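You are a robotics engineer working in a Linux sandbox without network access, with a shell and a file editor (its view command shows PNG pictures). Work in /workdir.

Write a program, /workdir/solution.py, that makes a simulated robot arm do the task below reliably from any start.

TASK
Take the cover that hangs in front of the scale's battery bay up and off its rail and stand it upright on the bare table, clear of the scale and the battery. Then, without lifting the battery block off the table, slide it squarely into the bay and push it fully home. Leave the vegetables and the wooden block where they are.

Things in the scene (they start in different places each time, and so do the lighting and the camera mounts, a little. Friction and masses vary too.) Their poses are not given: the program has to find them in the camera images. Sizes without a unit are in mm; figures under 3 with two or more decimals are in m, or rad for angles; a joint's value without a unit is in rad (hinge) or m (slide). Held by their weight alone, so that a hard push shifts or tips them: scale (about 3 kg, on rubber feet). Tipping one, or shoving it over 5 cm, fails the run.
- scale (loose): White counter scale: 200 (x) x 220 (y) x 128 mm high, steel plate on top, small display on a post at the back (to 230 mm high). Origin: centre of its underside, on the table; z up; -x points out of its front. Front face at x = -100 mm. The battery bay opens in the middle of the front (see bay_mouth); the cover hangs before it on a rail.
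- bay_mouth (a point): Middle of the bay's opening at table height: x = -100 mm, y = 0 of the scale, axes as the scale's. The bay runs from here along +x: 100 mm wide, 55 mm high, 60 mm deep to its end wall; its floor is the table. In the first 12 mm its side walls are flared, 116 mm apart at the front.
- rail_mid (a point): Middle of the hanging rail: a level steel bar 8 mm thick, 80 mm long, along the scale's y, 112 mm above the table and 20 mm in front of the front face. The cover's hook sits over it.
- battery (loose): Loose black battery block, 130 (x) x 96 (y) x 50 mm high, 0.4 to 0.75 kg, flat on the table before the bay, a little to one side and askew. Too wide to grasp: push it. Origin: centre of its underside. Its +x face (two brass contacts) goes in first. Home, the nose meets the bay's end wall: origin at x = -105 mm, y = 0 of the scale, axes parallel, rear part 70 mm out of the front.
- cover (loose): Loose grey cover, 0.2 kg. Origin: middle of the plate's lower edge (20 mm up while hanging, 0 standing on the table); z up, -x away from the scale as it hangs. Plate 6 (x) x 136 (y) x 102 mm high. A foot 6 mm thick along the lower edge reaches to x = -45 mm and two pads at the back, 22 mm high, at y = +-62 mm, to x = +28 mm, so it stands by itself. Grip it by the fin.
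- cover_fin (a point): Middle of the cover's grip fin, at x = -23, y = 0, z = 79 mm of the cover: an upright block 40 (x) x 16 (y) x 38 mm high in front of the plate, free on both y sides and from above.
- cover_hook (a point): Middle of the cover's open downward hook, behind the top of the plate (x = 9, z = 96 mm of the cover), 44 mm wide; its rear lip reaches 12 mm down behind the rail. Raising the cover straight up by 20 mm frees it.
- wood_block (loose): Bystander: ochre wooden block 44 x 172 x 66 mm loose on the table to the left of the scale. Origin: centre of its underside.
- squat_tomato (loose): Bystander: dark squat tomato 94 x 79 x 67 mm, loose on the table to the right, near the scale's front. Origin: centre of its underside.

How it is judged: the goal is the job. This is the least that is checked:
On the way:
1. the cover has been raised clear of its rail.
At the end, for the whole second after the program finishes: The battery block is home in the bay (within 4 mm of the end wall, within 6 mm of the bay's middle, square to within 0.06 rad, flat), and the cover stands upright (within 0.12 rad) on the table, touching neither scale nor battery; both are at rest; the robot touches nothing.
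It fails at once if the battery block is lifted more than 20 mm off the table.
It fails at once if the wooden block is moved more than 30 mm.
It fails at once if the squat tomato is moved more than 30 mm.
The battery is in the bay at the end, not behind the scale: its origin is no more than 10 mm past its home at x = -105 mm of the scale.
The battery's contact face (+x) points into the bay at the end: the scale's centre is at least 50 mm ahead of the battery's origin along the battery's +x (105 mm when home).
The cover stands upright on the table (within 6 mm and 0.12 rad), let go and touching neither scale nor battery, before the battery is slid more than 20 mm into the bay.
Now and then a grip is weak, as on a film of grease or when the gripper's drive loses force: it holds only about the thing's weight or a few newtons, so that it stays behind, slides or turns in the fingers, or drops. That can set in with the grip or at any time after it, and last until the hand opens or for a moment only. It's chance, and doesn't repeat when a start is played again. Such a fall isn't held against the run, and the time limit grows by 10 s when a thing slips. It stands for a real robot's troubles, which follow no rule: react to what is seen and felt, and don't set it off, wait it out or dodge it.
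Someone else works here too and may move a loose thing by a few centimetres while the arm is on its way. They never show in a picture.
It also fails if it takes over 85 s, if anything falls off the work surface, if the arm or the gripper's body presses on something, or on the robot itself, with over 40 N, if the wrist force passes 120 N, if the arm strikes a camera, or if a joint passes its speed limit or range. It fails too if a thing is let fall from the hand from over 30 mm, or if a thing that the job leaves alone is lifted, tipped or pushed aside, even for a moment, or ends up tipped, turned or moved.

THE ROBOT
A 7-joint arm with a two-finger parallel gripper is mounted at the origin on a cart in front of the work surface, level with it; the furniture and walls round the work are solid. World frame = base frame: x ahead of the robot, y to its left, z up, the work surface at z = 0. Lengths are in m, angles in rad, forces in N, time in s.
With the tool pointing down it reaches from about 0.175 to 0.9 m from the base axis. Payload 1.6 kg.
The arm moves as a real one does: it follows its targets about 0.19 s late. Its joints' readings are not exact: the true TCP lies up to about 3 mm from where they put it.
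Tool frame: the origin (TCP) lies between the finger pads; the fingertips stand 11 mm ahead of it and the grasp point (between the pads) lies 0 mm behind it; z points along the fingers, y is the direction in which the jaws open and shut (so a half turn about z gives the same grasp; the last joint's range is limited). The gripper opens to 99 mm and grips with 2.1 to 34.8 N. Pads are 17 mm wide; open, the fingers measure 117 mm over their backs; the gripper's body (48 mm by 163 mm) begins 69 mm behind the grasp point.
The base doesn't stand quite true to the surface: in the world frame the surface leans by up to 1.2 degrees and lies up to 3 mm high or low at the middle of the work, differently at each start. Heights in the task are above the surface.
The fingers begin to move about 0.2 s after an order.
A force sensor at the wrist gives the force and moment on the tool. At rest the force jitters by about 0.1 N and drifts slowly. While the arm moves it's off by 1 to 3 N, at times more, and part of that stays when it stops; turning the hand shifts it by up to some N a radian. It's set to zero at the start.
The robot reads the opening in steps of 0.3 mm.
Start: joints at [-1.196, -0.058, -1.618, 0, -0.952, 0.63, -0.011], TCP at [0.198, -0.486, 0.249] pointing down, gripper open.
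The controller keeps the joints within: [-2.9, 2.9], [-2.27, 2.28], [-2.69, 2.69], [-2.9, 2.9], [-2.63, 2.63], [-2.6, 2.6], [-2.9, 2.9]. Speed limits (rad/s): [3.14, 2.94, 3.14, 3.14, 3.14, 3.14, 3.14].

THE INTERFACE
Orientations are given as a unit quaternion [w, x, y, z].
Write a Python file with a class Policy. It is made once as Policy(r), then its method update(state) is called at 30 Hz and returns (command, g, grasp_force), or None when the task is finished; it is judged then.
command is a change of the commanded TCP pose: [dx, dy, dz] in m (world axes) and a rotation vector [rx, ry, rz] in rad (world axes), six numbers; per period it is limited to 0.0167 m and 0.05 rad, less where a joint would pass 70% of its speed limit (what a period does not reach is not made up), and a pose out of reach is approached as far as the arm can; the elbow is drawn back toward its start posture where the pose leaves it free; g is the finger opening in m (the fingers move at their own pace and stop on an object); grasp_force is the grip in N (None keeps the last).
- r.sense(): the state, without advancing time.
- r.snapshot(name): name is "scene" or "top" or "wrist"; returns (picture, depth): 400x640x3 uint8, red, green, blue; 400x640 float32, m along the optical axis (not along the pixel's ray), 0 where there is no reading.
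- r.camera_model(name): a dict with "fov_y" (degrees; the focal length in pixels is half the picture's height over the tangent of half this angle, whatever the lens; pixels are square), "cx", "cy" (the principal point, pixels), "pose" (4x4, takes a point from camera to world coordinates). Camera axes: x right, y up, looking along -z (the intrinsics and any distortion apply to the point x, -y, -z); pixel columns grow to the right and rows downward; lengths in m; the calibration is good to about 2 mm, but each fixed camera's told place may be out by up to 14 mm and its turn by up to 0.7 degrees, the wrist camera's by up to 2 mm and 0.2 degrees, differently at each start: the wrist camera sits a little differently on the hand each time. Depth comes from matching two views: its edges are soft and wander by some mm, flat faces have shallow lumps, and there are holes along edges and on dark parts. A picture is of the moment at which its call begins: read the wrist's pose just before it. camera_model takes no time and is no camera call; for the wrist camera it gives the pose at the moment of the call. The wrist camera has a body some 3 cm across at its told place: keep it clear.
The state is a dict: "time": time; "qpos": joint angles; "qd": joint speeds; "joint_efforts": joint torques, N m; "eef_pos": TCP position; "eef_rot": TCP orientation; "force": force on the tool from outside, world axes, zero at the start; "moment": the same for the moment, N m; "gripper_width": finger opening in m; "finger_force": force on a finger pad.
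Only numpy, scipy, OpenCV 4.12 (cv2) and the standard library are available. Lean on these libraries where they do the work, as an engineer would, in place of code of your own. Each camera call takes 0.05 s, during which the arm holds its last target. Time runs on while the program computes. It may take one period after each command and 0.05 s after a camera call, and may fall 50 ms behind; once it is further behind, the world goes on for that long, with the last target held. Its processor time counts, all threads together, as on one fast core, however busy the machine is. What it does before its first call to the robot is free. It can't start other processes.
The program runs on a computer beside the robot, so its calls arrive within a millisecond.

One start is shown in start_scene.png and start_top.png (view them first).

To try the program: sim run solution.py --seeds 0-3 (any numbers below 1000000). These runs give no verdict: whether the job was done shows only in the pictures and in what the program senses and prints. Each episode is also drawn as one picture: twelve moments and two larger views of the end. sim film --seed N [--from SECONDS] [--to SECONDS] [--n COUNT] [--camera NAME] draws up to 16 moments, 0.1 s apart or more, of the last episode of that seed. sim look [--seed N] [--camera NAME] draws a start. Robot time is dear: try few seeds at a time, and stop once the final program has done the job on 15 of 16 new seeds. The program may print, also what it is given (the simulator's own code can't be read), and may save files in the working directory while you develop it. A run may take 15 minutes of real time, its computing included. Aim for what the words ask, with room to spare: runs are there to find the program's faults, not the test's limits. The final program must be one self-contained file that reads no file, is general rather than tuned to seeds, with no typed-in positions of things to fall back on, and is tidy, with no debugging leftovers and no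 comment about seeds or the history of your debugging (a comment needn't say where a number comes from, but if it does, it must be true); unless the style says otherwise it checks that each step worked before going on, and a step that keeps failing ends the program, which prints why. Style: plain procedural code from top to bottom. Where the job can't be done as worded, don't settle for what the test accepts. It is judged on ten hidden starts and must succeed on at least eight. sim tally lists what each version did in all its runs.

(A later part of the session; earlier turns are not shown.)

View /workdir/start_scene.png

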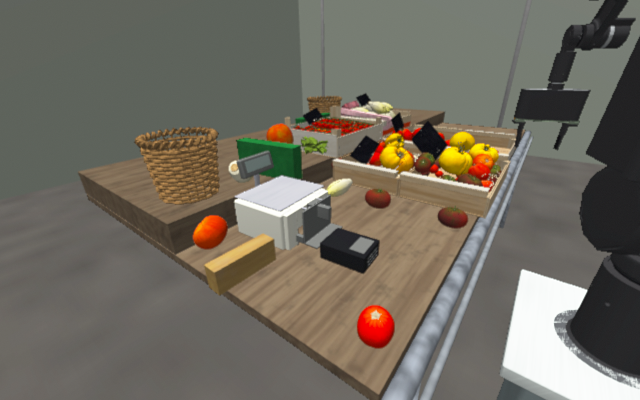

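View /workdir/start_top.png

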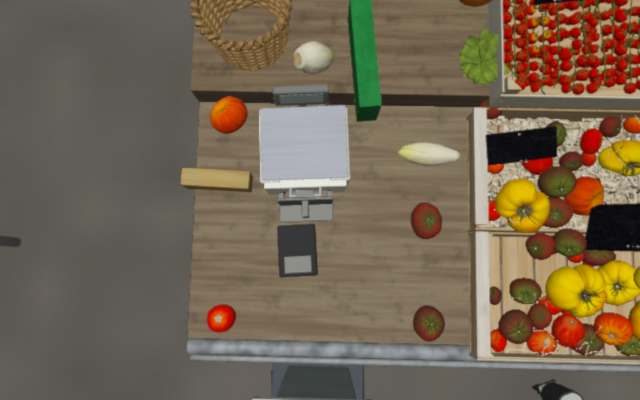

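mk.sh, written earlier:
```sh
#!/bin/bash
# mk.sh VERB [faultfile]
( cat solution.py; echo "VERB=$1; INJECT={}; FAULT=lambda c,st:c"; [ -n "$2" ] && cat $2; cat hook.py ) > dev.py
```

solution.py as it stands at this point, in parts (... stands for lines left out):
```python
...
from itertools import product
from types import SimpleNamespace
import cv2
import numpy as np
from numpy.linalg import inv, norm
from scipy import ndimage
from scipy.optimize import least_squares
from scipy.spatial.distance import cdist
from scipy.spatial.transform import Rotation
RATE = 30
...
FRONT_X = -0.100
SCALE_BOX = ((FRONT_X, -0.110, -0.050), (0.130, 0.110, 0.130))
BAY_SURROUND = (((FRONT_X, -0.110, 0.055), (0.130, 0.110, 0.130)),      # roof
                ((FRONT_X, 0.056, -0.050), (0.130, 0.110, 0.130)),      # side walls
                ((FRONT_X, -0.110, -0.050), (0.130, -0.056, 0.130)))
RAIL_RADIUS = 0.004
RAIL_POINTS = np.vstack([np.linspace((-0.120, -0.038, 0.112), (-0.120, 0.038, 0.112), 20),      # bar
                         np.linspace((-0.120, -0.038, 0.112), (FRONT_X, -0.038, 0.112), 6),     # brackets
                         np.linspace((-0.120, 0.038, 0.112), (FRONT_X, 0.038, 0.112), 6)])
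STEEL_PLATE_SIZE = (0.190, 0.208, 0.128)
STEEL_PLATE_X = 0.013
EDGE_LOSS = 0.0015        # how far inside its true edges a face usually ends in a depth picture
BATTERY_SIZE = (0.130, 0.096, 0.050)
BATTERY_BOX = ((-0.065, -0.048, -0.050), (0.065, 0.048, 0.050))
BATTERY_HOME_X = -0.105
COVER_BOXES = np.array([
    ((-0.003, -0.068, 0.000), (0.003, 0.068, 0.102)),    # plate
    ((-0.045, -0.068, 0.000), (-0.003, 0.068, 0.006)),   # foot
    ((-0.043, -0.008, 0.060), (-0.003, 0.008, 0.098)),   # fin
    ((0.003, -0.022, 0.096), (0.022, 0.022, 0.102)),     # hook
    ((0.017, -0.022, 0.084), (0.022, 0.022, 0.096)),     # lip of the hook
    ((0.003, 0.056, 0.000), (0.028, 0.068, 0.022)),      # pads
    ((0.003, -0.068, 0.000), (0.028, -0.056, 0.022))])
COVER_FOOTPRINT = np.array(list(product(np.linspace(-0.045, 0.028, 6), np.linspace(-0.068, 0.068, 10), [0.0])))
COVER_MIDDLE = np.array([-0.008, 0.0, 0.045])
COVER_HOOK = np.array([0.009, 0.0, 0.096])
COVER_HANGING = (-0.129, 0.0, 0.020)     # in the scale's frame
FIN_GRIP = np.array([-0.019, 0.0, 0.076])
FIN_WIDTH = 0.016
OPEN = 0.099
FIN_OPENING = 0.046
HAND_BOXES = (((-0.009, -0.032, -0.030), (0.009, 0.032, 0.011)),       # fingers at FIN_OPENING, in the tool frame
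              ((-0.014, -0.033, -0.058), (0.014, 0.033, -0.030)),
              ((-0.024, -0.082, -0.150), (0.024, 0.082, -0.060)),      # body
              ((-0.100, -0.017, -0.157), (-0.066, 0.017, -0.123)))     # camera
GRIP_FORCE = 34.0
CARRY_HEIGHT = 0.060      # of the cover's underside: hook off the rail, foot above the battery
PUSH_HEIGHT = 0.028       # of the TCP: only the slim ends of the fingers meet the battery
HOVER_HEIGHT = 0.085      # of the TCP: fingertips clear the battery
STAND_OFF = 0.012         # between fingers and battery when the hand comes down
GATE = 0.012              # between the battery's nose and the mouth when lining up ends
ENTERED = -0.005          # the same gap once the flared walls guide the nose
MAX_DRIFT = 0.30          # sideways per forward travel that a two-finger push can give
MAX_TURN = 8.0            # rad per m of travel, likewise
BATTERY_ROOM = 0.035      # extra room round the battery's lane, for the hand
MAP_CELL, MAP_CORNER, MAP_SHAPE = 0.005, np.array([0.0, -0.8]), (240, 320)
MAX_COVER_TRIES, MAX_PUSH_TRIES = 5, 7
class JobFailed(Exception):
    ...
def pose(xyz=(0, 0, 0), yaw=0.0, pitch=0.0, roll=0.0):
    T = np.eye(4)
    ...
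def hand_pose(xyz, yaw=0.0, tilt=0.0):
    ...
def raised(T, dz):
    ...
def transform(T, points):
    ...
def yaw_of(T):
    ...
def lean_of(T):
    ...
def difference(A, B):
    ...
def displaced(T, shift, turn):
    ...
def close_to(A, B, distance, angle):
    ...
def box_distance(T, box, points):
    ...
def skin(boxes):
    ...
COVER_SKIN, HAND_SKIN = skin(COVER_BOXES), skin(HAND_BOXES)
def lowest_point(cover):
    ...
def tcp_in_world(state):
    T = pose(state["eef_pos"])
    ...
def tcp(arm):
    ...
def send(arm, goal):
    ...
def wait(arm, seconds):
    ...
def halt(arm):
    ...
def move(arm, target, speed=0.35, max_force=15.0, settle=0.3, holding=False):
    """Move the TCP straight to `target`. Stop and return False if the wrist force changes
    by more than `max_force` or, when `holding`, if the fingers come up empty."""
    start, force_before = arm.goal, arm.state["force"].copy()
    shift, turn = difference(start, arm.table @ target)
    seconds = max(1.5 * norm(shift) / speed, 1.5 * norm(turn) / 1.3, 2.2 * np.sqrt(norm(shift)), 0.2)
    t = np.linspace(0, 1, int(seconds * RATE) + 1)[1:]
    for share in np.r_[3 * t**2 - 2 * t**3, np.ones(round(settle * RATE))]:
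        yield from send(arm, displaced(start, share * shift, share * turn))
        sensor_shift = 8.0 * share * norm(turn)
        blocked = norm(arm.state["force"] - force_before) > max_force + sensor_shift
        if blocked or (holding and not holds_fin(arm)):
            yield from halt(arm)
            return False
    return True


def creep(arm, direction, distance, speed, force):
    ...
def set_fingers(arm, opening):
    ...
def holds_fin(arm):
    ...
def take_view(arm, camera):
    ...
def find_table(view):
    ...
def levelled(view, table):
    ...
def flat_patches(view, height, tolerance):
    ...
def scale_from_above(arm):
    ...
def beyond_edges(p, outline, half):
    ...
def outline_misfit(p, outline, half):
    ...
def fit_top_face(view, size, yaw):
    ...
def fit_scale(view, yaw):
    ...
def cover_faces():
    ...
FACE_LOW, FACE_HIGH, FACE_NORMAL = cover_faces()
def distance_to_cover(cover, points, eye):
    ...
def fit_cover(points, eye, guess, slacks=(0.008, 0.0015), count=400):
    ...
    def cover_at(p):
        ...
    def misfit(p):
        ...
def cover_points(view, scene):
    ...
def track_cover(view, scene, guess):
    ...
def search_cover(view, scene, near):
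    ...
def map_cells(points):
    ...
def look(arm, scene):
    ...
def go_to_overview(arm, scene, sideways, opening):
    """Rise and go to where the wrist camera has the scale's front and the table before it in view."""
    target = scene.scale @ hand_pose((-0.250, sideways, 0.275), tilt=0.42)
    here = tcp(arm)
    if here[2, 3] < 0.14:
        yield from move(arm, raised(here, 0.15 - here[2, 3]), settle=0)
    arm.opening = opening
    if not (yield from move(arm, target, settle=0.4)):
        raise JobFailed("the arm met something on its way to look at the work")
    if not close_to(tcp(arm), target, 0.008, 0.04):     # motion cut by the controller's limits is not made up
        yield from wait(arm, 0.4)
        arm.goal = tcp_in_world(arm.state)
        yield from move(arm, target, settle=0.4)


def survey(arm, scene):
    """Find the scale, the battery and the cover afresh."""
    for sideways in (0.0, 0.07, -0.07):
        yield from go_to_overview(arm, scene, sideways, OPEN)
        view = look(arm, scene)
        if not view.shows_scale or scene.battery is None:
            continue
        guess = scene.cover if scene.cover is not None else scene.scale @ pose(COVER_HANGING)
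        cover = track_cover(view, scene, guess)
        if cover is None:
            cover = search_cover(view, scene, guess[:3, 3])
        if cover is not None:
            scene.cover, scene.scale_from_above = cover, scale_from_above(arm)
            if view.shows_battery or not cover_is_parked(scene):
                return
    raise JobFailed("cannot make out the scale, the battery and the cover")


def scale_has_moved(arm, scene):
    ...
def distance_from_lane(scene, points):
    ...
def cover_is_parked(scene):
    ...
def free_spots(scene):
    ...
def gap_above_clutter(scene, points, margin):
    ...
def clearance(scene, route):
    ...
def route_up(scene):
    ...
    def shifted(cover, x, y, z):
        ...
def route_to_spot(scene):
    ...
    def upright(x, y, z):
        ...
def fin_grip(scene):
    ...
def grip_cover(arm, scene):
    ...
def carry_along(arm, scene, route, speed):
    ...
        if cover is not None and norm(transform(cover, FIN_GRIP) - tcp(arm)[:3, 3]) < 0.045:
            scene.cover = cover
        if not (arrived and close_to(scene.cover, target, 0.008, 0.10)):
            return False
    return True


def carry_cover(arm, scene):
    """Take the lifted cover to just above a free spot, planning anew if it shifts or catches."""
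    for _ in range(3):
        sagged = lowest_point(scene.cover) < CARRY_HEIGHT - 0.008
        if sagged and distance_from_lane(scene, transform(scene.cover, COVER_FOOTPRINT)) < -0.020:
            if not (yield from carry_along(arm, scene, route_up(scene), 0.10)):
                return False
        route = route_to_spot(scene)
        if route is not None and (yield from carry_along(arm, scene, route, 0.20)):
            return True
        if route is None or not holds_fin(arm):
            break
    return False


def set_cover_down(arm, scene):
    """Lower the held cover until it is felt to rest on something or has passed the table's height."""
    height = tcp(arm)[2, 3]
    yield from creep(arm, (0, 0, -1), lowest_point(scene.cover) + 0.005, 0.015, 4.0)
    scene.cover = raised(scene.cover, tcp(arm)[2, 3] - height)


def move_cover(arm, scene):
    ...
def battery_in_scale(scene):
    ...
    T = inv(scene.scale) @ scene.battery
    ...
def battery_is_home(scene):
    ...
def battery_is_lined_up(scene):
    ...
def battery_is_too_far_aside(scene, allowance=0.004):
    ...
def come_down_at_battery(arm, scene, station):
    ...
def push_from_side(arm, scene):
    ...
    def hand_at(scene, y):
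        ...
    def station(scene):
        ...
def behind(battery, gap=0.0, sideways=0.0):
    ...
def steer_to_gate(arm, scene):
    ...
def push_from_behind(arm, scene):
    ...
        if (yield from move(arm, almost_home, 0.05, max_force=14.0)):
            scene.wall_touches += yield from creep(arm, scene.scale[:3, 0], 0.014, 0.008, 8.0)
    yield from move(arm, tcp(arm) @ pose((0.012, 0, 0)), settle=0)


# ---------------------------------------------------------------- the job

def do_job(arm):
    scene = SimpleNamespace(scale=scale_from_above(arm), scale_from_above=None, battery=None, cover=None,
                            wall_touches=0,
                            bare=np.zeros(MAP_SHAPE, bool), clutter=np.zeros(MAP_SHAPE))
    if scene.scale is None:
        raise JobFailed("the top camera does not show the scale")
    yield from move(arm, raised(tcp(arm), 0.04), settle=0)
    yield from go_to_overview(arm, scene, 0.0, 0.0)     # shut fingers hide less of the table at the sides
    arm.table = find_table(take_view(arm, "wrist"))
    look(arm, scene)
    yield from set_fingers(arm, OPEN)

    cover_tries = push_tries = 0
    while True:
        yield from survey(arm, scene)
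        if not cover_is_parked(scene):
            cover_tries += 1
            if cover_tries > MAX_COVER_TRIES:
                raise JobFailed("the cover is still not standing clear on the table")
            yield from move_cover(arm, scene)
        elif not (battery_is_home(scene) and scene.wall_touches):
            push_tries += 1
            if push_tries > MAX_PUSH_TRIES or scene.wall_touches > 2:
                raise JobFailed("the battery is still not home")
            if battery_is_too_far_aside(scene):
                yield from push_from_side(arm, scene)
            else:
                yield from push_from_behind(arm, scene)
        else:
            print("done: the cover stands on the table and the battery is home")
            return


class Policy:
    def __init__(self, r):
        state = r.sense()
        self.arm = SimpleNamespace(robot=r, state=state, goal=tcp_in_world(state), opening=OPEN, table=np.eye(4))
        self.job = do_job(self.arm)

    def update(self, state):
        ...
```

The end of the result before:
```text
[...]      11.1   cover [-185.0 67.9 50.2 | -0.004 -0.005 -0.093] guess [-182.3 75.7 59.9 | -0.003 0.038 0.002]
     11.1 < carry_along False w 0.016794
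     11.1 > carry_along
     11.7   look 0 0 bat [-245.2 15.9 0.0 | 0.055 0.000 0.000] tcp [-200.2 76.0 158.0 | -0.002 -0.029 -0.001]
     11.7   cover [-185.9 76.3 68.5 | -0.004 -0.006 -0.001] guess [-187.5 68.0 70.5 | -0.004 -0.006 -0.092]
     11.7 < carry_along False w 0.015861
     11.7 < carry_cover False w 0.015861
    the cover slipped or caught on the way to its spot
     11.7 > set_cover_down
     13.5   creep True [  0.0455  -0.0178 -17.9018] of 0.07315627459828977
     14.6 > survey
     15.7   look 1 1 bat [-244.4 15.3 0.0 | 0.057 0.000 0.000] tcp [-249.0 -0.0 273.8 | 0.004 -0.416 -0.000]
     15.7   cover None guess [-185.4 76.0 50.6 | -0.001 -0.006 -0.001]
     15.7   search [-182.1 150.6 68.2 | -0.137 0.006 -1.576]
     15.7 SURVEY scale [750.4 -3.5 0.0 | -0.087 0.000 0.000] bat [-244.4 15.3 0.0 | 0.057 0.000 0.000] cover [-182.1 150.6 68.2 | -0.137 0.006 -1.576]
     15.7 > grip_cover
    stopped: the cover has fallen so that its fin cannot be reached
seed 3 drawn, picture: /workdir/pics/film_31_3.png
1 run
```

```bash
cd /workdir; rm d/run_*; python3 - <<'E'
s=open('solution.py').read()
def between(a,b,new):
    global s
    i=s.index(a);j=s.index(b,i);s=s[:i]+new+s[j:]
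between("def carry_cover","def set_cover_down",'''def carry_cover(arm, scene):
    """Take the lifted cover to just above a free spot, planning anew if it shifts or catches."""
    for _ in range(5):
        sagged = lowest_point(scene.cover) < CARRY_HEIGHT - 0.008
        if sagged and distance_from_lane(scene, transform(scene.cover, COVER_FOOTPRINT)) < -0.020:
            yield from carry_along(arm, scene, route_up(scene), 0.10)
        else:
            route = route_to_spot(scene)
            if route is None:
                return False
            if (yield from carry_along(arm, scene, route, 0.20)):
                return True
        if not holds_fin(arm):
            return False
    return False


''')
open('solution.py','w').write(s)
E
cat > f_back.py <<'E'
_F={'n':0}
_rs0=route_to_spot
def route_to_spot(scene):
    r=_rs0(scene);_F['n']+=1
    if _F['n']==1:
        T=scene.scale@pose((-.29,.17,0),0.0,.8);T=raised(T,.008-lowest_point(T))
        return [r[0],scene.scale@pose((-.25,.17,.06)),T]
    return r
_ca0=carry_along
E
./mk.sh 1 f_back.py; sim run dev.py --seeds 4
```

```text
seed 4: ran (44.24 s, 0.46 s of it while the program computed)
  peaks (forces smoothed over 0.04 s; joint_speed as a share of its limit): {'wrist_N': 12.43, 'joint_speed': 0.7}
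  printed:
    key 0.5186
      3.4   look 1 1 bat [-247.7 -3.5 0.0 | -0.134 0.000 0.000] tcp [-269.5 9.3 271.3 | -0.018 -0.432 0.009]
      4.4 > survey
      5.1   look 1 1 bat [-248.1 -3.9 0.0 | -0.136 0.000 0.000] tcp [-250.3 -0.5 275.1 | 0.001 -0.421 -0.000]
      5.1   cover [-128.3 -1.9 20.2 | 0.005 -0.003 -0.001] guess [-129.0 0.0 20.0 | 0.000 0.000 0.000]
      5.1 SURVEY scale [754.5 30.7 0.0 | 0.059 0.000 0.000] bat [-248.1 -3.9 0.0 | -0.136 0.000 0.000] cover [-128.3 -1.9 20.2 | 0.005 -0.003 -0.001]
      5.1 > grip_cover
      6.3   look 1 0 bat [-248.1 -3.5 0.0 | -0.136 0.000 0.000] tcp [-148.7 -2.2 151.0 | 0.004 -0.005 -0.000]
      6.3   cover [-128.6 -4.3 18.8 | 0.002 -0.005 0.005] guess [-128.3 -1.6 20.2 | 0.004 -0.003 -0.001]
      7.5   look 0 0 bat [-248.1 -3.5 0.0 | -0.136 0.000 0.000] tcp [-147.7 -5.1 95.9 | 0.002 -0.007 0.005]
      7.5   cover [-128.8 -3.4 18.6 | -0.000 -0.002 0.006] guess [-128.6 -4.3 18.8 | 0.002 -0.005 0.005]
      8.1 > carry_along
      9.0   look 1 0 bat [-248.2 -4.1 0.0 | -0.135 0.000 0.000] tcp [-151.0 -6.0 137.0 | 0.002 -0.003 0.000]
      9.0   cover [-132.2 -5.7 60.1 | 0.001 0.000 0.001] guess [-132.1 -5.6 60.1 | 0.002 -0.001 0.000]
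      9.0 > carry_cover
          route (3, np.float64(0.0041))
      9.0 > carry_along
     10.5   look 0 1 bat [-246.0 -2.7 0.0 | -0.132 0.000 0.000] tcp [-154.7 129.3 137.4 | 0.000 -0.005 -0.001]
     10.5   cover [-136.0 129.7 60.3 | 0.000 -0.000 0.006] guess [-135.9 129.5 60.5 | -0.000 -0.001 -0.000]
     11.8   look 0 1 bat [-245.6 -0.9 0.0 | -0.128 0.000 0.000] tcp [-267.6 169.5 137.9 | -0.000 -0.006 -0.007]
     11.8   cover [-248.7 169.2 61.0 | -0.000 -0.002 -0.009] guess [-248.7 169.5 60.9 | -0.000 -0.002 0.000]
     13.0   look 0 0 bat [-245.6 -0.9 0.0 | -0.128 0.000 0.000] tcp [-248.2 169.2 93.8 | -0.001 0.791 -0.001]
     13.0   cover [-289.3 169.4 26.9 | -0.001 0.792 0.006] guess [-290.0 169.4 26.6 | -0.001 0.795 -0.002]
     13.0 > set_cover_down
     14.3   creep True [ 0.1075  0.1447 -7.4594] of 0.011725241713195268
     15.4 > survey
     17.5   look 1 1 bat [-248.1 -3.9 0.0 | -0.129 0.000 0.000] tcp [-249.8 0.4 274.6 | -0.000 -0.418 0.000]
     17.5   cover [-260.9 167.8 30.4 | -3.136 1.480 3.140] guess [-289.1 169.7 19.5 | -0.002 0.792 0.006]
     17.5 SURVEY scale [754.7 30.6 0.0 | 0.059 0.000 0.000] bat [-248.1 -3.9 0.0 | -0.129 0.000 0.000] cover [-260.9 167.8 30.4 | -3.136 1.480 3.140]
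     17.5 > grip_cover
     19.0   look 0 1 bat [-244.5 -1.2 0.0 | -0.122 0.000 0.000] tcp [-159.8 166.9 90.4 | 0.007 0.464 -0.001]
     19.0   cover [-260.2 167.8 29.5 | 3.062 1.483 3.054] guess [-260.9 167.8 30.4 | -3.136 1.480 3.140]
     20.1   look 0 0 bat [-244.5 -1.2 0.0 | -0.122 0.000 0.000] tcp [-182.3 167.9 42.9 | 0.012 0.462 0.009]
     20.1   cover [-260.0 167.9 29.6 | 3.068 1.480 3.062] guess [-260.2 167.8 29.5 | 3.062 1.483 3.054]
     20.7 > carry_along
     21.9   look 0 1 bat [-245.0 -0.8 0.0 | -0.131 0.000 0.000] tcp [-185.4 167.6 104.1 | 0.012 0.461 0.009]
     21.9   cover [-263.3 167.9 90.9 | 3.042 1.484 3.046] guess [-263.2 167.4 91.0 | 3.063 1.484 3.055]
     21.9 > carry_cover
          route (2, np.float64(0.046))
     21.9 > carry_along
     24.4   look 0 1 bat [-248.7 -0.1 0.0 | -0.131 0.000 0.000] tcp [-280.2 164.6 129.5 | 0.036 -1.115 -0.046]
     24.4   cover [-266.8 163.9 51.6 | -0.005 0.082 -0.006] guess [-266.6 163.8 51.7 | -0.005 0.080 -0.008]
     24.4 < carry_along False w 0.015861
          route (2, np.float64(0.0403))
     24.4 > carry_along
     25.0   look 1 1 bat [-249.3 -2.2 0.0 | -0.136 0.000 0.000] tcp [-283.6 158.6 123.6 | 0.038 -1.122 -0.046]
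     25.0   cover [-269.7 157.7 45.8 | -0.003 0.076 -0.011] guess [-269.6 157.9 45.8 | -0.003 0.075 -0.006]
     25.9   look 0 0 bat [-249.3 -2.2 0.0 | -0.136 0.000 0.000] tcp [-267.3 194.5 83.6 | 0.024 -1.125 -0.029]
     25.9   cover [-253.0 194.2 5.9 | -0.003 0.070 -0.003] guess [-253.2 194.2 5.9 | -0.002 0.073 -0.003]
     25.9 > set_cover_down
     26.8   creep True [ 6.8098 -1.214  -3.4966] of 0.008740059584240636
     27.9 > survey
     31.1   look 1 1 bat [-248.1 -3.8 0.0 | -0.129 0.000 0.000] tcp [-249.5 2.7 274.7 | -0.001 -0.421 -0.000]
     31.1   cover [-245.4 192.8 -0.1 | 0.002 -0.001 0.005] guess [-252.2 196.7 2.4 | -0.004 0.070 -0.003]
     31.1 SURVEY scale [754.7 30.3 0.0 | 0.058 0.000 0.000] bat [-248.1 -3.8 0.0 | -0.129 0.000 0.000] cover [-245.4 192.8 -0.1 | 0.002 -0.001 0.005]
     31.1 > push_from_behind
     32.5   look 0 1 bat [-247.6 -1.9 0.0 | -0.131 0.000 0.000] tcp [-331.4 6.9 86.1 | -0.128 -0.003 -0.000]
     33.7 > steer_to_gate
     33.7   look 0 1 bat [-248.4 -1.6 0.0 | -0.131 0.000 0.000] tcp [-331.4 9.0 28.3 | -0.131 -0.001 -0.000]
     35.1   look 0 1 bat [-217.3 -0.7 0.0 | 0.001 0.000 0.000] tcp [-291.1 -0.2 28.0 | -0.001 -0.001 -0.000]
     36.2   look 0 1 bat [-186.4 -0.2 0.0 | 0.002 0.000 0.000] tcp [-260.3 0.3 27.8 | -0.000 -0.000 -0.000]
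     36.8   look 0 1 bat [-175.8 -0.2 0.0 | 0.003 0.000 0.000] tcp [-250.1 0.2 27.7 | -0.000 0.000 -0.000]
     40.6   creep True [4.7352 0.2952 0.0417] of 0.014
     40.9 > survey
     42.8   look 1 1 bat [-106.6 -1.0 0.0 | 0.013 0.000 0.000] tcp [-249.4 -0.0 273.1 | -0.001 -0.416 -0.000]
     42.8   cover [-244.7 192.6 -0.0 | 0.011 0.001 0.000] guess [-245.2 192.8 -0.1 | 0.001 -0.001 0.005]
     42.8 SURVEY scale [754.6 30.5 0.0 | 0.059 0.000 0.000] bat [-106.6 -1.0 0.0 | 0.013 0.000 0.000] cover [-244.7 192.6 -0.0 | 0.011 0.001 0.000]
    done: the cover stands on the table and the battery is home
seed 4 drawn, picture: /workdir/pics/film_32_4.png
1 run
```

```bash
cd /workdir; rm d/run_*; python3 - <<'E'
s=open('solution.py').read()
def rep(a,b):
    global s
    assert s.count(a)==1,(s.count(a),a)
    s=s.replace(a,b)
def between(a,b,new):
    global s
    i=s.index(a);j=s.index(b,i);s=s[:i]+new+s[j:]
between("    start, force_before = arm.goal","def creep",'''    for _ in range(2):
        start, force_before = arm.goal, arm.state["force"].copy()
        shift, turn = difference(start, arm.table @ target)
        turn_speed = np.clip(4 * speed, 0.4, 1.3)
        seconds = max(1.5 * norm(shift) / speed, 1.5 * norm(turn) / turn_speed, 2.2 * np.sqrt(norm(shift)), 0.2)
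        t = np.linspace(0, 1, int(seconds * RATE) + 1)[1:]
        for share in np.r_[3 * t**2 - 2 * t**3, np.ones(round(settle * RATE))]:
            yield from send(arm, displaced(start, share * shift, share * turn))
            sensor_shift = 8.0 * share * norm(turn)     # turning the hand shifts the force reading
            blocked = norm(arm.state["force"] - force_before) > max_force + sensor_shift
            if blocked or (holding and not holds_fin(arm)):
                yield from halt(arm)
                return False
        if settle == 0 or close_to(tcp(arm), target, 0.010, 0.04):
            return True
        # The controller cut the motion short and does not make it up: go on from where the arm is.
        yield from wait(arm, 0.4)
        arm.goal = tcp_in_world(arm.state)
    return False


''')
between("    if not close_to(tcp(arm), target, 0.008, 0.04):     # motion","\n\ndef survey","")
rep("the arm met something on its way to look at the work","the arm could not get to where it looks at the work")
between("    cover_tries = push_tries = 0","class Policy",'''    cover_tries = push_tries = 0
    while True:
        yield from survey(arm, scene)
        report(arm, scene)
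        if not cover_is_parked(scene):
            cover_tries += 1
            if cover_tries > MAX_COVER_TRIES:
                raise JobFailed("the cover is still not standing clear on the table")
            yield from move_cover(arm, scene)
        elif not (battery_is_home(scene) and scene.wall_touches > 0):
            push_tries += 1
            if push_tries > MAX_PUSH_TRIES or scene.wall_touches > 2:
                raise JobFailed("the battery is still not home")
            if battery_is_too_far_aside(scene):
                yield from push_from_side(arm, scene)
            else:
                yield from push_from_behind(arm, scene)
        else:
            print("done: the cover stands on the table and the battery is home")
            return


''')
rep("def do_job",'''def report(arm, scene):
    x, y, yaw, _ = battery_in_scale(scene)
    cover = 1000 * (inv(scene.scale) @ scene.cover)[:3, 3]
    print(f"{arm.state['time']:.1f} s: scale at ({1000 * scene.scale[0, 3]:.0f}, {1000 * scene.scale[1, 3]:.0f}) mm; "
          f"from it, cover at ({cover[0]:.0f}, {cover[1]:.0f}, {cover[2]:.0f}) leaning {lean_of(scene.cover):.2f} rad, "
          f"battery at ({1000 * x:.1f}, {1000 * y:.1f}) turned {yaw:.3f} rad")


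def do_job''')
open('solution.py','w').write(s)
E
cat solution.py; sim run solution.py --seeds 100-105
```

```text
"""Take the cover off the scale, stand it on the table and push the battery home.

The job is written as generators that yield one robot command per period; do_job() at
the bottom is the place to start reading. Poses are 4x4 matrices in the table frame (the
world frame, levelled to the measured work surface) unless said otherwise. Units: m, rad, N, s.
"""
from itertools import product
from types import SimpleNamespace

import cv2
import numpy as np
from numpy.linalg import inv, norm
from scipy import ndimage
from scipy.optimize import least_squares
from scipy.spatial.distance import cdist
from scipy.spatial.transform import Rotation

RATE = 30

# Boxes are (lowest corner, highest corner) in the frame of the thing they belong to.
FRONT_X = -0.100
SCALE_BOX = ((FRONT_X, -0.110, -0.050), (0.130, 0.110, 0.130))
BAY_SURROUND = (((FRONT_X, -0.110, 0.055), (0.130, 0.110, 0.130)),      # roof
                ((FRONT_X, 0.056, -0.050), (0.130, 0.110, 0.130)),      # side walls
                ((FRONT_X, -0.110, -0.050), (0.130, -0.056, 0.130)))
RAIL_RADIUS = 0.004
RAIL_POINTS = np.vstack([np.linspace((-0.120, -0.038, 0.112), (-0.120, 0.038, 0.112), 20),      # bar
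                         np.linspace((-0.120, -0.038, 0.112), (FRONT_X, -0.038, 0.112), 6),     # brackets
                         np.linspace((-0.120, 0.038, 0.112), (FRONT_X, 0.038, 0.112), 6)])
STEEL_PLATE_SIZE = (0.190, 0.208, 0.128)
STEEL_PLATE_X = 0.013
EDGE_LOSS = 0.0015        # how far inside its true edges a face usually ends in a depth picture
BATTERY_SIZE = (0.130, 0.096, 0.050)
BATTERY_BOX = ((-0.065, -0.048, -0.050), (0.065, 0.048, 0.050))
BATTERY_HOME_X = -0.105
COVER_BOXES = np.array([
    ((-0.003, -0.068, 0.000), (0.003, 0.068, 0.102)),    # plate
    ((-0.045, -0.068, 0.000), (-0.003, 0.068, 0.006)),   # foot
    ((-0.043, -0.008, 0.060), (-0.003, 0.008, 0.098)),   # fin
    ((0.003, -0.022, 0.096), (0.022, 0.022, 0.102)),     # hook
    ((0.017, -0.022, 0.084), (0.022, 0.022, 0.096)),     # lip of the hook
    ((0.003, 0.056, 0.000), (0.028, 0.068, 0.022)),      # pads
    ((0.003, -0.068, 0.000), (0.028, -0.056, 0.022))])
COVER_FOOTPRINT = np.array(list(product(np.linspace(-0.045, 0.028, 6), np.linspace(-0.068, 0.068, 10), [0.0])))
COVER_MIDDLE = np.array([-0.008, 0.0, 0.045])
COVER_HOOK = np.array([0.009, 0.0, 0.096])
COVER_HANGING = (-0.129, 0.0, 0.020)     # in the scale's frame
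FIN_GRIP = np.array([-0.019, 0.0, 0.076])
FIN_WIDTH = 0.016

OPEN = 0.099
FIN_OPENING = 0.046
HAND_BOXES = (((-0.009, -0.032, -0.030), (0.009, 0.032, 0.011)),       # fingers at FIN_OPENING, in the tool frame
              ((-0.014, -0.033, -0.058), (0.014, 0.033, -0.030)),
              ((-0.024, -0.082, -0.150), (0.024, 0.082, -0.060)),      # body
              ((-0.100, -0.017, -0.157), (-0.066, 0.017, -0.123)))     # camera
GRIP_FORCE = 34.0
CARRY_HEIGHT = 0.060      # of the cover's underside: hook off the rail, foot above the battery
PUSH_HEIGHT = 0.028       # of the TCP: only the slim ends of the fingers meet the battery
HOVER_HEIGHT = 0.085      # of the TCP: fingertips clear the battery
STAND_OFF = 0.012         # between fingers and battery when the hand comes down
GATE = 0.012              # between the battery's nose and the mouth when lining up ends
ENTERED = -0.005          # the same gap once the flared walls guide the nose
MAX_DRIFT = 0.30          # sideways per forward travel that a two-finger push can give
MAX_TURN = 8.0            # rad per m of travel, likewise
BATTERY_ROOM = 0.035      # extra room round the battery's lane, for the hand
MAP_CELL, MAP_CORNER, MAP_SHAPE = 0.005, np.array([0.0, -0.8]), (240, 320)
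MAX_COVER_TRIES, MAX_PUSH_TRIES = 5, 7


class JobFailed(Exception):
    """The job cannot go on; the message says why."""


# ---------------------------------------------------------------- geometry

def pose(xyz=(0, 0, 0), yaw=0.0, pitch=0.0, roll=0.0):
    T = np.eye(4)
    T[:3, :3] = Rotation.from_euler("ZYX", [yaw, pitch, roll]).as_matrix()
    T[:3, 3] = xyz
    return T


def hand_pose(xyz, yaw=0.0, tilt=0.0):
    """Fingers down and the camera toward `yaw`; `tilt` swings the fingertips that way too."""
    return pose(xyz, yaw, np.pi - tilt)


def raised(T, dz):
    return pose((0, 0, dz)) @ T


def transform(T, points):
    return points @ T[:3, :3].T + T[:3, 3]


def yaw_of(T):
    return np.arctan2(-T[0, 1], T[1, 1])


def lean_of(T):
    return np.arccos(np.clip(T[2, 2], -1, 1))


def difference(A, B):
    """Shift and rotation vector that take pose A to pose B."""
    return B[:3, 3] - A[:3, 3], Rotation.from_matrix(B[:3, :3] @ A[:3, :3].T).as_rotvec()


def displaced(T, shift, turn):
    out = T.copy()
    out[:3, :3] = Rotation.from_rotvec(turn).as_matrix() @ T[:3, :3]
    out[:3, 3] += shift
    return out


def close_to(A, B, distance, angle):
    shift, turn = difference(A, B)
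    return norm(shift) < distance and norm(turn) < angle


def box_distance(T, box, points):
    """From each point to a box at pose T; negative inside it."""
    local = transform(inv(T), points)
    beyond = np.maximum(box[0] - local, local - box[1])
    return norm(np.maximum(beyond, 0), axis=-1) + np.minimum(beyond.max(axis=-1), 0)


def skin(boxes):
    """Points on the corners of the boxes and at most 15 mm apart between them."""
    return np.array([point for low, high in boxes for point in product(
        *(np.linspace(a, b, 2 + int((b - a) / 0.015)) for a, b in zip(low, high)))])


COVER_SKIN, HAND_SKIN = skin(COVER_BOXES), skin(HAND_BOXES)


def lowest_point(cover):
    return transform(cover, COVER_SKIN)[:, 2].min()


# ---------------------------------------------------------------- arm

def tcp_in_world(state):
    T = pose(state["eef_pos"])
    T[:3, :3] = Rotation.from_quat(state["eef_rot"], scalar_first=True).as_matrix()
    return T


def tcp(arm):
    return inv(arm.table) @ tcp_in_world(arm.state)


def send(arm, goal):
    """One period: command the world pose `goal`."""
    step = np.concatenate(difference(arm.goal, goal))
    arm.goal = goal
    yield step, arm.opening, GRIP_FORCE


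def wait(arm, seconds):
    for _ in range(round(seconds * RATE)):
        yield from send(arm, arm.goal)


def halt(arm):
    """Take the commanded pose, which runs ahead of the arm, back to where the arm is."""
    start = arm.goal
    shift, turn = difference(start, tcp_in_world(arm.state))
    periods = 1 + int(max(norm(shift) / 0.010, norm(turn) / 0.035))
    for share in np.linspace(0, 1, periods + 1)[1:]:
        yield from send(arm, displaced(start, share * shift, share * turn))
    yield from wait(arm, 0.3)


def move(arm, target, speed=0.35, max_force=15.0, settle=0.3, holding=False):
    """Move the TCP straight to `target`. Stop and return False if the wrist force changes
    by more than `max_force` or, when `holding`, if the fingers come up empty."""
    for _ in range(2):
        start, force_before = arm.goal, arm.state["force"].copy()
        shift, turn = difference(start, arm.table @ target)
        turn_speed = np.clip(4 * speed, 0.4, 1.3)
        seconds = max(1.5 * norm(shift) / speed, 1.5 * norm(turn) / turn_speed, 2.2 * np.sqrt(norm(shift)), 0.2)
        t = np.linspace(0, 1, int(seconds * RATE) + 1)[1:]
        for share in np.r_[3 * t**2 - 2 * t**3, np.ones(round(settle * RATE))]:
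            yield from send(arm, displaced(start, share * shift, share * turn))
            sensor_shift = 8.0 * share * norm(turn)     # turning the hand shifts the force reading
            blocked = norm(arm.state["force"] - force_before) > max_force + sensor_shift
            if blocked or (holding and not holds_fin(arm)):
                yield from halt(arm)
                return False
        if settle == 0 or close_to(tcp(arm), target, 0.010, 0.04):
            return True
        # The controller cut the motion short and does not make it up: go on from where the arm is.
        yield from wait(arm, 0.4)
        arm.goal = tcp_in_world(arm.state)
    return False


def creep(arm, direction, distance, speed, force):
    """Advance until the force against `direction` has grown by `force`; False if it never does."""
    direction = arm.table[:3, :3] @ direction
    force_before = arm.state["force"].copy()
    for _ in range(int((distance / speed + 0.2) * RATE)):
        yield from send(arm, pose(direction * speed / RATE) @ arm.goal)
        if (force_before - arm.state["force"]) @ direction > force:
            yield from halt(arm)
            return True
    return False


def set_fingers(arm, opening):
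    """Order an opening and wait until the fingers have stopped."""
    arm.opening = opening
    yield from wait(arm, 0.3)
    for _ in range(20):
        before = arm.state["gripper_width"]
        yield from wait(arm, 0.1)
        if abs(arm.state["gripper_width"] - before) < 0.0005:
            return


def holds_fin(arm):
    return abs(arm.state["gripper_width"] - FIN_WIDTH) < 0.006


# ---------------------------------------------------------------- seeing

def take_view(arm, camera):
    """A picture as an image of world points, with masks of what its pixels are good for."""
    state, model = arm.robot.sense(), arm.robot.camera_model(camera)
    picture, depth = arm.robot.snapshot(camera)
    focal = depth.shape[0] / 2 / np.tan(np.radians(model["fov_y"]) / 2)
    row, column = np.indices(depth.shape)
    rays = np.dstack([(column - model["cx"]) / focal, (model["cy"] - row) / focal, -np.ones(depth.shape)])
    points = transform(model["pose"], rays * depth[..., None])

    x, y, z = np.moveaxis(transform(inv(tcp_in_world(state)), points), -1, 0)
    beside_jaw = np.abs(y) - state["gripper_width"] / 2
    fingers = (np.abs(x) < 0.016) & (beside_jaw > -0.002) & (beside_jaw < 0.013) & (z < 0.015)
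    body = (np.abs(x) < 0.032) & (np.abs(y) < 0.090) & (z < -0.050)
    hand = cv2.dilate(((fingers | body) & (depth > 0)).astype(np.uint8), np.ones((7, 7))) > 0

    depth_step = cv2.morphologyEx(depth, cv2.MORPH_GRADIENT, np.ones((3, 3)))
    red, green, blue = cv2.split(picture)
    brightest, darkest = cv2.max(cv2.max(red, green), blue), cv2.min(cv2.min(red, green), blue)
    return SimpleNamespace(points=points, eye=model["pose"][:3, 3], hand=hand,
                           valid=(depth > 0) & ~hand,
                           smooth=(depth > 0) & ~hand & (depth_step < 0.03 * depth),
                           grey=brightest - darkest < 0.14 * brightest + 4)


def find_table(view):
    """The table frame in the world, from the points of the work surface."""
    points = view.points[view.smooth][::20]
    points = points[np.abs(points[:, 2]) < 0.035]
    if len(points) < 200:
        raise JobFailed("the work surface is not in view")
    design = np.c_[points[:, :2], np.ones(len(points))]
    slope_x, slope_y, height = least_squares(lambda plane: design @ plane - points[:, 2],
                                             [0, 0, np.median(points[:, 2])], loss="cauchy", f_scale=0.002).x
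    return pose((0, 0, height), pitch=-slope_x, roll=slope_y)


def levelled(view, table):
    view.points, view.eye = transform(inv(table), view.points), transform(inv(table), view.eye)
    return view


def flat_patches(view, height, tolerance):
    """Masks of the grey level patches at `height`, largest first."""
    mask = (view.valid & view.grey & (np.abs(view.points[..., 2] - height) < tolerance)).astype(np.uint8)
    mask = cv2.morphologyEx(mask, cv2.MORPH_CLOSE, np.ones((5, 5)))
    mask = cv2.morphologyEx(mask, cv2.MORPH_OPEN, cv2.getStructuringElement(cv2.MORPH_ELLIPSE, (11, 11)))
    _, labels, stats, _ = cv2.connectedComponentsWithStats(mask)
    areas = stats[1:, cv2.CC_STAT_AREA]
    return [labels == 1 + i for i in np.argsort(-areas)[:4] if areas[i] > 1500]


def scale_from_above(arm):
    """Rough pose of the scale, front toward the robot, from its steel plate in the top camera."""
    view = take_view(arm, "top")
    view = levelled(view, find_table(view))
    for patch in flat_patches(view, STEEL_PLATE_SIZE[2], 0.008):
        points = view.points[patch & view.smooth][:, :2]
        centre, (_, sides, angle) = points.mean(axis=0), cv2.minAreaRect(points.astype(np.float32))
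        if np.allclose(sorted(sides), STEEL_PLATE_SIZE[:2], atol=0.03):
            away = np.arctan2(centre[1], centre[0])
            yaw = away + (np.radians(angle) - away + np.pi / 4) % (np.pi / 2) - np.pi / 4
            return pose((*centre, 0), yaw) @ pose((-STEEL_PLATE_X, 0, 0))
    return None


def beyond_edges(p, outline, half):
    """How far each outline point lies beyond the +x, +y, -x and -y edge of the rectangle p."""
    x, y, yaw, edge_loss = p
    local = transform(inv(pose((x, y, 0), yaw)), outline)[:, :2]
    return np.c_[local - half, -local - half] + edge_loss


def outline_misfit(p, outline, half):
    return np.r_[beyond_edges(p, outline, half).max(axis=1), np.full(10, p[3] - EDGE_LOSS)]


def fit_top_face(view, size, yaw):
    """Pose of a box of `size`, heading roughly along `yaw`, from the outline of its top face.
    None unless an end and both sides are in plain view."""
    half, height = np.array(size[:2]) / 2, size[2]
    hidden = view.hand | (view.valid & (view.points[..., 2] > height + 0.006))
    hidden[[0, -1]] = hidden[:, [0, -1]] = True
    hidden = cv2.dilate(hidden.astype(np.uint8), np.ones((13, 13))) > 0
    for patch in flat_patches(view, height, 0.004):
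        contours, _ = cv2.findContours(patch.astype(np.uint8), cv2.RETR_EXTERNAL, cv2.CHAIN_APPROX_NONE)
        column, row = max(contours, key=len)[:, 0].T
        keep = view.valid[row, column] & ~hidden[row, column]
        if keep.sum() < 80:
            continue
        outline = view.points[row[keep], column[keep]]

        low, high = np.percentile(transform(pose(yaw=-yaw), outline), [2, 98], axis=0)
        centre = transform(pose(yaw=yaw), np.array([low[0] + half[0], (low[1] + high[1]) / 2, 0]))
        p = [centre[0], centre[1], yaw, EDGE_LOSS]
        for slack in (0.008, 0.0015):
            p = least_squares(outline_misfit, p, args=(outline, half), loss="cauchy", f_scale=slack,
                              x_scale=[1, 1, 10, 1]).x
        on_edge = np.abs(beyond_edges(p, outline, half)) < 0.003
        front, left, rear, right = on_edge.sum(axis=0)
        if (on_edge.any(axis=1).mean() > 0.7 and front + rear > 40 and min(left, right) > 15
                and abs(p[2] - yaw) < 0.8 and abs(p[3] - EDGE_LOSS) < 0.003):
            return pose((p[0], p[1], 0), p[2])
    return None


def fit_scale(view, yaw):
    """Pose of the scale from its steel plate, squared up on its front face where that shows."""
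    plate = fit_top_face(view, STEEL_PLATE_SIZE, yaw)
    if plate is None:
        return None
    scale = plate @ pose((-STEEL_PLATE_X, 0, 0))
    x, y, z = transform(inv(scale), view.points[view.smooth]).T
    face = (np.abs(x - FRONT_X) < 0.005) & (np.abs(np.abs(y) - 0.078) < 0.017) & (z > 0.045) & (z < 0.108)
    if min((y[face] > 0).sum(), (y[face] < 0).sum()) < 50:
< truncated lines 343-605 >
...g again on the way. True if they hold it."""
    arm.opening = FIN_OPENING
    for _ in range(3):
        grip = fin_grip(scene)
        if not (yield from move(arm, grip @ pose((0, 0, -0.055)))):
            return False
        cover = track_cover(look(arm, scene), scene, scene.cover)
        if cover is None:
            return False
        scene.cover = cover
        if close_to(grip, fin_grip(scene), 0.008, 0.20):
            break
    if not (yield from move(arm, fin_grip(scene), speed=0.10, max_force=8.0)):
        return False
    cover = track_cover(look(arm, scene), scene, scene.cover)
    if cover is not None and norm(transform(cover, FIN_GRIP) - tcp(arm)[:3, 3]) > 0.010:
        scene.cover = cover
        return False
    yield from set_fingers(arm, 0.0)
    return holds_fin(arm)


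def carry_along(arm, scene, route, speed):
    """Take the held cover through the poses of `route`, seeing at each where it really is.
    False as soon as it is blocked, lost or has slipped in the fingers."""
    for target in route:
        if close_to(scene.cover, target, 0.003, 0.025):
            continue
        in_hand = inv(tcp(arm)) @ scene.cover
        arrived = yield from move(arm, target @ inv(in_hand), speed, max_force=9.0, holding=True)
        scene.cover = tcp(arm) @ in_hand
        if not holds_fin(arm):
            return False
        view = look(arm, scene)
        cover = track_cover(view, scene, scene.cover)
        if cover is None:
            cover = search_cover(view, scene, scene.cover[:3, 3])
        if cover is not None and norm(transform(cover, FIN_GRIP) - tcp(arm)[:3, 3]) < 0.045:
            scene.cover = cover
        if not (arrived and close_to(scene.cover, target, 0.008, 0.10)):
            return False
    return True


def carry_cover(arm, scene):
    """Take the lifted cover to just above a free spot, planning anew if it shifts or catches."""
    for _ in range(5):
        sagged = lowest_point(scene.cover) < CARRY_HEIGHT - 0.008
        if sagged and distance_from_lane(scene, transform(scene.cover, COVER_FOOTPRINT)) < -0.020:
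            yield from carry_along(arm, scene, route_up(scene), 0.10)
        else:
            route = route_to_spot(scene)
            if route is None:
                return False
            if (yield from carry_along(arm, scene, route, 0.20)):
                return True
        if not holds_fin(arm):
            return False
    return False


def set_cover_down(arm, scene):
    """Lower the held cover until it is felt to rest on something or has passed the table's height."""
    height = tcp(arm)[2, 3]
    yield from creep(arm, (0, 0, -1), lowest_point(scene.cover) + 0.005, 0.015, 4.0)
    scene.cover = raised(scene.cover, tcp(arm)[2, 3] - height)


def move_cover(arm, scene):
    """One try at taking the cover to a free spot; the next survey tells whether it worked."""
    if not any(free_spots(scene)):
        raise JobFailed("no free place on the table for the cover")
    if (yield from grip_cover(arm, scene)):
        if not (yield from carry_along(arm, scene, route_up(scene), 0.10)):
            print("the cover slipped or caught on the way up")
        elif not (yield from carry_cover(arm, scene)):
            print("the cover slipped or caught on the way to its spot")
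        if holds_fin(arm):
            yield from set_cover_down(arm, scene)
    else:
        print("did not get hold of the fin")
    yield from set_fingers(arm, FIN_OPENING)
    yield from move(arm, tcp(arm) @ pose((0, 0, -0.055)), 0.2, settle=0)


# ---------------------------------------------------------------- the battery

def battery_in_scale(scene):
    """x, y and yaw of the battery in the scale's frame, and the gap from its nose to the mouth."""
    T = inv(scene.scale) @ scene.battery
    x, y, yaw = T[0, 3], T[1, 3], yaw_of(T)
    return x, y, yaw, FRONT_X - x - BATTERY_SIZE[0] / 2


def battery_is_home(scene):
    x, y, yaw, _ = battery_in_scale(scene)
    return abs(x - BATTERY_HOME_X) < 0.004 and abs(y) < 0.005 and abs(yaw) < 0.05


def battery_is_lined_up(scene):
    _, y, yaw, _ = battery_in_scale(scene)
    return abs(y + yaw * BATTERY_SIZE[0] / 2) < 0.005 and abs(yaw) < 0.05


def battery_is_too_far_aside(scene, allowance=0.004):
    """More to one side than steering from behind can make up before the mouth."""
    _, y, yaw, gap = battery_in_scale(scene)
    return gap > ENTERED and abs(y) > allowance + 0.8 * MAX_DRIFT * max(gap - GATE - abs(yaw) / MAX_TURN / 2, 0)


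def come_down_at_battery(arm, scene, station):
    """Lower the hand to `station(scene)`, looking again above it in case the battery was moved."""
    for _ in range(3):
        target = station(scene)
        if not (yield from move(arm, raised(target, HOVER_HEIGHT - PUSH_HEIGHT))):
            return False
        look(arm, scene)
        if close_to(target, station(scene), 0.008, 0.10):
            return (yield from move(arm, station(scene), 0.10, max_force=8.0))
    return False


def push_from_side(arm, scene):
    """Push the battery onto the bay's centre line with two fingers on its long side."""
    side, tilt, reach = np.sign(battery_in_scale(scene)[1]), 0.2, 0.010
    arm.opening = 0.070

    def hand_at(scene, y):
        x = min(battery_in_scale(scene)[0], FRONT_X - 0.090)     # the hand's body stays off the scale
        return scene.scale @ hand_pose((x, y + side * (BATTERY_SIZE[1] / 2 + reach), PUSH_HEIGHT),
                                       -side * np.pi / 2, tilt)

    def station(scene):
        _, y, yaw, _ = battery_in_scale(scene)
        return hand_at(scene, y + side * (STAND_OFF + 0.045 * abs(yaw)))

    if (yield from come_down_at_battery(arm, scene, station)):
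        yield from move(arm, hand_at(scene, 0.0), 0.05)
        yield from move(arm, hand_at(scene, side * 0.008), settle=0)


def behind(battery, gap=0.0, sideways=0.0):
    """The hand's pose with both fingers `gap` from the battery's rear face."""
    return battery @ hand_pose((-BATTERY_SIZE[0] / 2 - 0.008 - gap, sideways, PUSH_HEIGHT))


def steer_to_gate(arm, scene):
    """Push the battery toward the mouth in short strokes, each aimed anew. True once it is lined up."""
    for _ in range(8):
        if not look(arm, scene).shows_battery:
            return False
        x, y, yaw, gap = battery_in_scale(scene)
        if gap < ENTERED or (gap < GATE + 0.008 and battery_is_lined_up(scene)):
            return True
        hand_x, hand_y, _ = (inv(scene.battery) @ tcp(arm))[:3, 3]
        out_of_reach = abs(hand_y) > 0.012 or hand_x < -BATTERY_SIZE[0] / 2 - 0.035
        if out_of_reach or battery_is_too_far_aside(scene, allowance=0.008):
            return False
        stroke = np.clip(gap - GATE, 0.006, 0.030)
        y -= np.clip(y, -MAX_DRIFT * stroke, MAX_DRIFT * stroke)
        yaw -= np.clip(yaw, -MAX_TURN * stroke, MAX_TURN * stroke)
        if hand_x < -BATTERY_SIZE[0] / 2 - 0.012:
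            yield from move(arm, behind(scene.battery), 0.05, settle=0)
            hand_y = 0.0
        if not (yield from move(arm, behind(scene.scale @ pose((x + stroke, y, 0), yaw), sideways=hand_y), 0.06)):
            return False
    return False


def push_from_behind(arm, scene):
    """Line the battery up, slide it into the bay and press until the end wall is felt."""
    arm.opening = 0.066
    if not (yield from come_down_at_battery(arm, scene, lambda scene: behind(scene.battery, STAND_OFF))):
        return
    if (yield from steer_to_gate(arm, scene)) and not scale_has_moved(arm, scene):
        hand_y = (inv(scene.battery) @ tcp(arm))[1, 3]
        almost_home = behind(scene.scale @ pose((BATTERY_HOME_X - 0.006, 0, 0)), sideways=hand_y)
        if (yield from move(arm, almost_home, 0.05, max_force=14.0)):
            scene.wall_touches += yield from creep(arm, scene.scale[:3, 0], 0.014, 0.008, 8.0)
    yield from move(arm, tcp(arm) @ pose((0.012, 0, 0)), settle=0)


# ---------------------------------------------------------------- the job

def report(arm, scene):
    x, y, yaw, _ = battery_in_scale(scene)
    cover = 1000 * (inv(scene.scale) @ scene.cover)[:3, 3]
    print(f"{arm.state['time']:.1f} s: scale at ({1000 * scene.scale[0, 3]:.0f}, {1000 * scene.scale[1, 3]:.0f}) mm; "
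          f"from it, cover at ({cover[0]:.0f}, {cover[1]:.0f}, {cover[2]:.0f}) leaning {lean_of(scene.cover):.2f} rad, "
          f"battery at ({1000 * x:.1f}, {1000 * y:.1f}) turned {yaw:.3f} rad")


def do_job(arm):
    scene = SimpleNamespace(scale=scale_from_above(arm), scale_from_above=None, battery=None, cover=None,
                            wall_touches=0,
                            bare=np.zeros(MAP_SHAPE, bool), clutter=np.zeros(MAP_SHAPE))
    if scene.scale is None:
        raise JobFailed("the top camera does not show the scale")
    yield from move(arm, raised(tcp(arm), 0.04), settle=0)
    yield from go_to_overview(arm, scene, 0.0, 0.0)     # shut fingers hide less of the table at the sides
    arm.table = find_table(take_view(arm, "wrist"))
    look(arm, scene)
    yield from set_fingers(arm, OPEN)

    cover_tries = push_tries = 0
    while True:
        yield from survey(arm, scene)
        report(arm, scene)
        if not cover_is_parked(scene):
            cover_tries += 1
            if cover_tries > MAX_COVER_TRIES:
                raise JobFailed("the cover is still not standing clear on the table")
            yield from move_cover(arm, scene)
        elif not (battery_is_home(scene) and scene.wall_touches > 0):
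            push_tries += 1
            if push_tries > MAX_PUSH_TRIES or scene.wall_touches > 2:
                raise JobFailed("the battery is still not home")
            if battery_is_too_far_aside(scene):
                yield from push_from_side(arm, scene)
            else:
                yield from push_from_behind(arm, scene)
        else:
            print("done: the cover stands on the table and the battery is home")
            return


class Policy:
    def __init__(self, r):
        state = r.sense()
        self.arm = SimpleNamespace(robot=r, state=state, goal=tcp_in_world(state), opening=OPEN, table=np.eye(4))
        self.job = do_job(self.arm)

    def update(self, state):
        self.arm.state = state
        try:
            return next(self.job, None)
        except JobFailed as reason:
            print("stopped:", reason)
            return None
seed 100: ran (37.21 s, 0.12 s of it while the program computed)
  peaks (forces smoothed over 0.04 s; joint_speed as a share of its limit): {'wrist_N': 13.17, 'joint_speed': 0.54}
  printed:
    5.0 s: scale at (746, 19) mm; from it, cover at (-129, -3, 21) leaning 0.01 rad, battery at (-245.2, 32.0) turned -0.044 rad
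    15.7 s: scale at (746, 19) mm; from it, cover at (-249, -202, 0) leaning 0.00 rad, battery at (-245.1, 32.4) turned -0.038 rad
    24.0 s: scale at (746, 19) mm; from it, cover at (-249, -202, -0) leaning 0.01 rad, battery at (-243.4, -0.9) turned -0.005 rad
    35.8 s: scale at (745, 19) mm; from it, cover at (-248, -202, -0) leaning 0.00 rad, battery at (-107.0, -1.6) turned 0.008 rad
    done: the cover stands on the table and the battery is home
seed 101: ran (28.71 s, 0.14 s of it while the program computed)
  peaks (forces smoothed over 0.04 s; joint_speed as a share of its limit): {'wrist_N': 12.74, 'joint_speed': 0.4}
  printed:
    5.0 s: scale at (773, 36) mm; from it, cover at (-129, 5, 21) leaning 0.00 rad, battery at (-247.4, -12.5) turned 0.104 rad
    15.2 s: scale at (773, 36) mm; from it, cover at (-171, 189, 0) leaning 0.00 rad, battery at (-247.5, -13.0) turned 0.107 rad
    27.3 s: scale at (773, 35) mm; from it, cover at (-170, 190, 0) leaning 0.00 rad, battery at (-106.6, -0.9) turned 0.002 rad
    done: the cover stands on the table and the battery is home
seed 102: ran (28.87 s, 0.12 s of it while the program computed)
  peaks (forces smoothed over 0.04 s; joint_speed as a share of its limit): {'wrist_N': 13.85, 'joint_speed': 0.39}
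  printed:
    5.2 s: scale at (757, 18) mm; from it, cover at (-129, 5, 20) leaning 0.00 rad, battery at (-240.9, 2.6) turned -0.050 rad
    16.3 s: scale at (757, 18) mm; from it, cover at (-227, -202, -0) leaning 0.00 rad, battery at (-242.2, 2.6) turned -0.030 rad
    27.5 s: scale at (757, 18) mm; from it, cover at (-227, -202, -0) leaning 0.00 rad, battery at (-106.9, -2.0) turned 0.001 rad
    done: the cover stands on the table and the battery is home
seed 103: ran (38.03 s, 0.45 s of it while the program computed)
  peaks (forces smoothed over 0.04 s; joint_speed as a share of its limit): {'wrist_N': 13.12, 'joint_speed': 0.57}
  printed:
    5.2 s: scale at (753, 28) mm; from it, cover at (-128, -7, 20) leaning 0.01 rad, battery at (-243.6, 23.9) turned 0.025 rad
    16.6 s: scale at (753, 29) mm; from it, cover at (-262, 218, -0) leaning 0.00 rad, battery at (-243.4, 23.9) turned 0.028 rad
    24.6 s: scale at (752, 29) mm; from it, cover at (-262, 217, -0) leaning 0.00 rad, battery at (-244.1, -2.7) turned -0.002 rad
    36.6 s: scale at (753, 28) mm; from it, cover at (-263, 218, -0) leaning 0.00 rad, battery at (-106.3, -0.6) turned 0.015 rad
    done: the cover stands on the table and the battery is home
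seed 104: ran (29.44 s, 0.14 s of it while the program computed)
  peaks (forces smoothed over 0.04 s; joint_speed as a share of its limit): {'wrist_N': 12.27, 'joint_speed': 0.39}
  printed:
    5.1 s: scale at (772, 34) mm; from it, cover at (-128, -1, 21) leaning 0.00 rad, battery at (-245.0, -5.6) turned 0.052 rad
    16.1 s: scale at (772, 34) mm; from it, cover at (-291, 198, 0) leaning 0.00 rad, battery at (-245.1, -5.2) turned 0.050 rad
    28.0 s: scale at (772, 35) mm; from it, cover at (-291, 198, 0) leaning 0.00 rad, battery at (-107.3, -2.1) turned -0.000 rad
    done: the cover stands on the table and the battery is home
seed 105: ran (36.37 s, 0.2 s of it while the program computed)
  peaks (forces smoothed over 0.04 s; joint_speed as a share of its limit): {'wrist_N': 14.03, 'joint_speed': 0.54}
  printed:
    5.3 s: scale at (765, 36) mm; from it, cover at (-129, -6, 20) leaning 0.00 rad, battery at (-243.4, -19.4) turned 0.092 rad
    15.9 s: scale at (765, 36) mm; from it, cover at (-162, 189, -0) leaning 0.01 rad, battery at (-243.8, -19.1) turned 0.087 rad
    23.7 s: scale at (765, 35) mm; from it, cover at (-162, 190, -0) leaning 0.01 rad, battery at (-239.5, -3.2) turned -0.001 rad
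    35.0 s: scale at (765, 35) mm; from it, cover at (-162, 190, -0) leaning 0.01 rad, battery at (-106.3, -1.1) turned 0.013 rad
    done: the cover stands on the table and the battery is home
seed 100 drawn, picture: /workdir/pics/film_38_100.png
seed 101 drawn, picture: /workdir/pics/film_38_101.png
seed 102 drawn, picture: /workdir/pics/film_38_102.png
seed 103 drawn, picture: /workdir/pics/film_38_103.png
seed 104 drawn, picture: /workdir/pics/film_38_104.png
seed 105 drawn, picture: /workdir/pics/film_38_105.png
6 run
```

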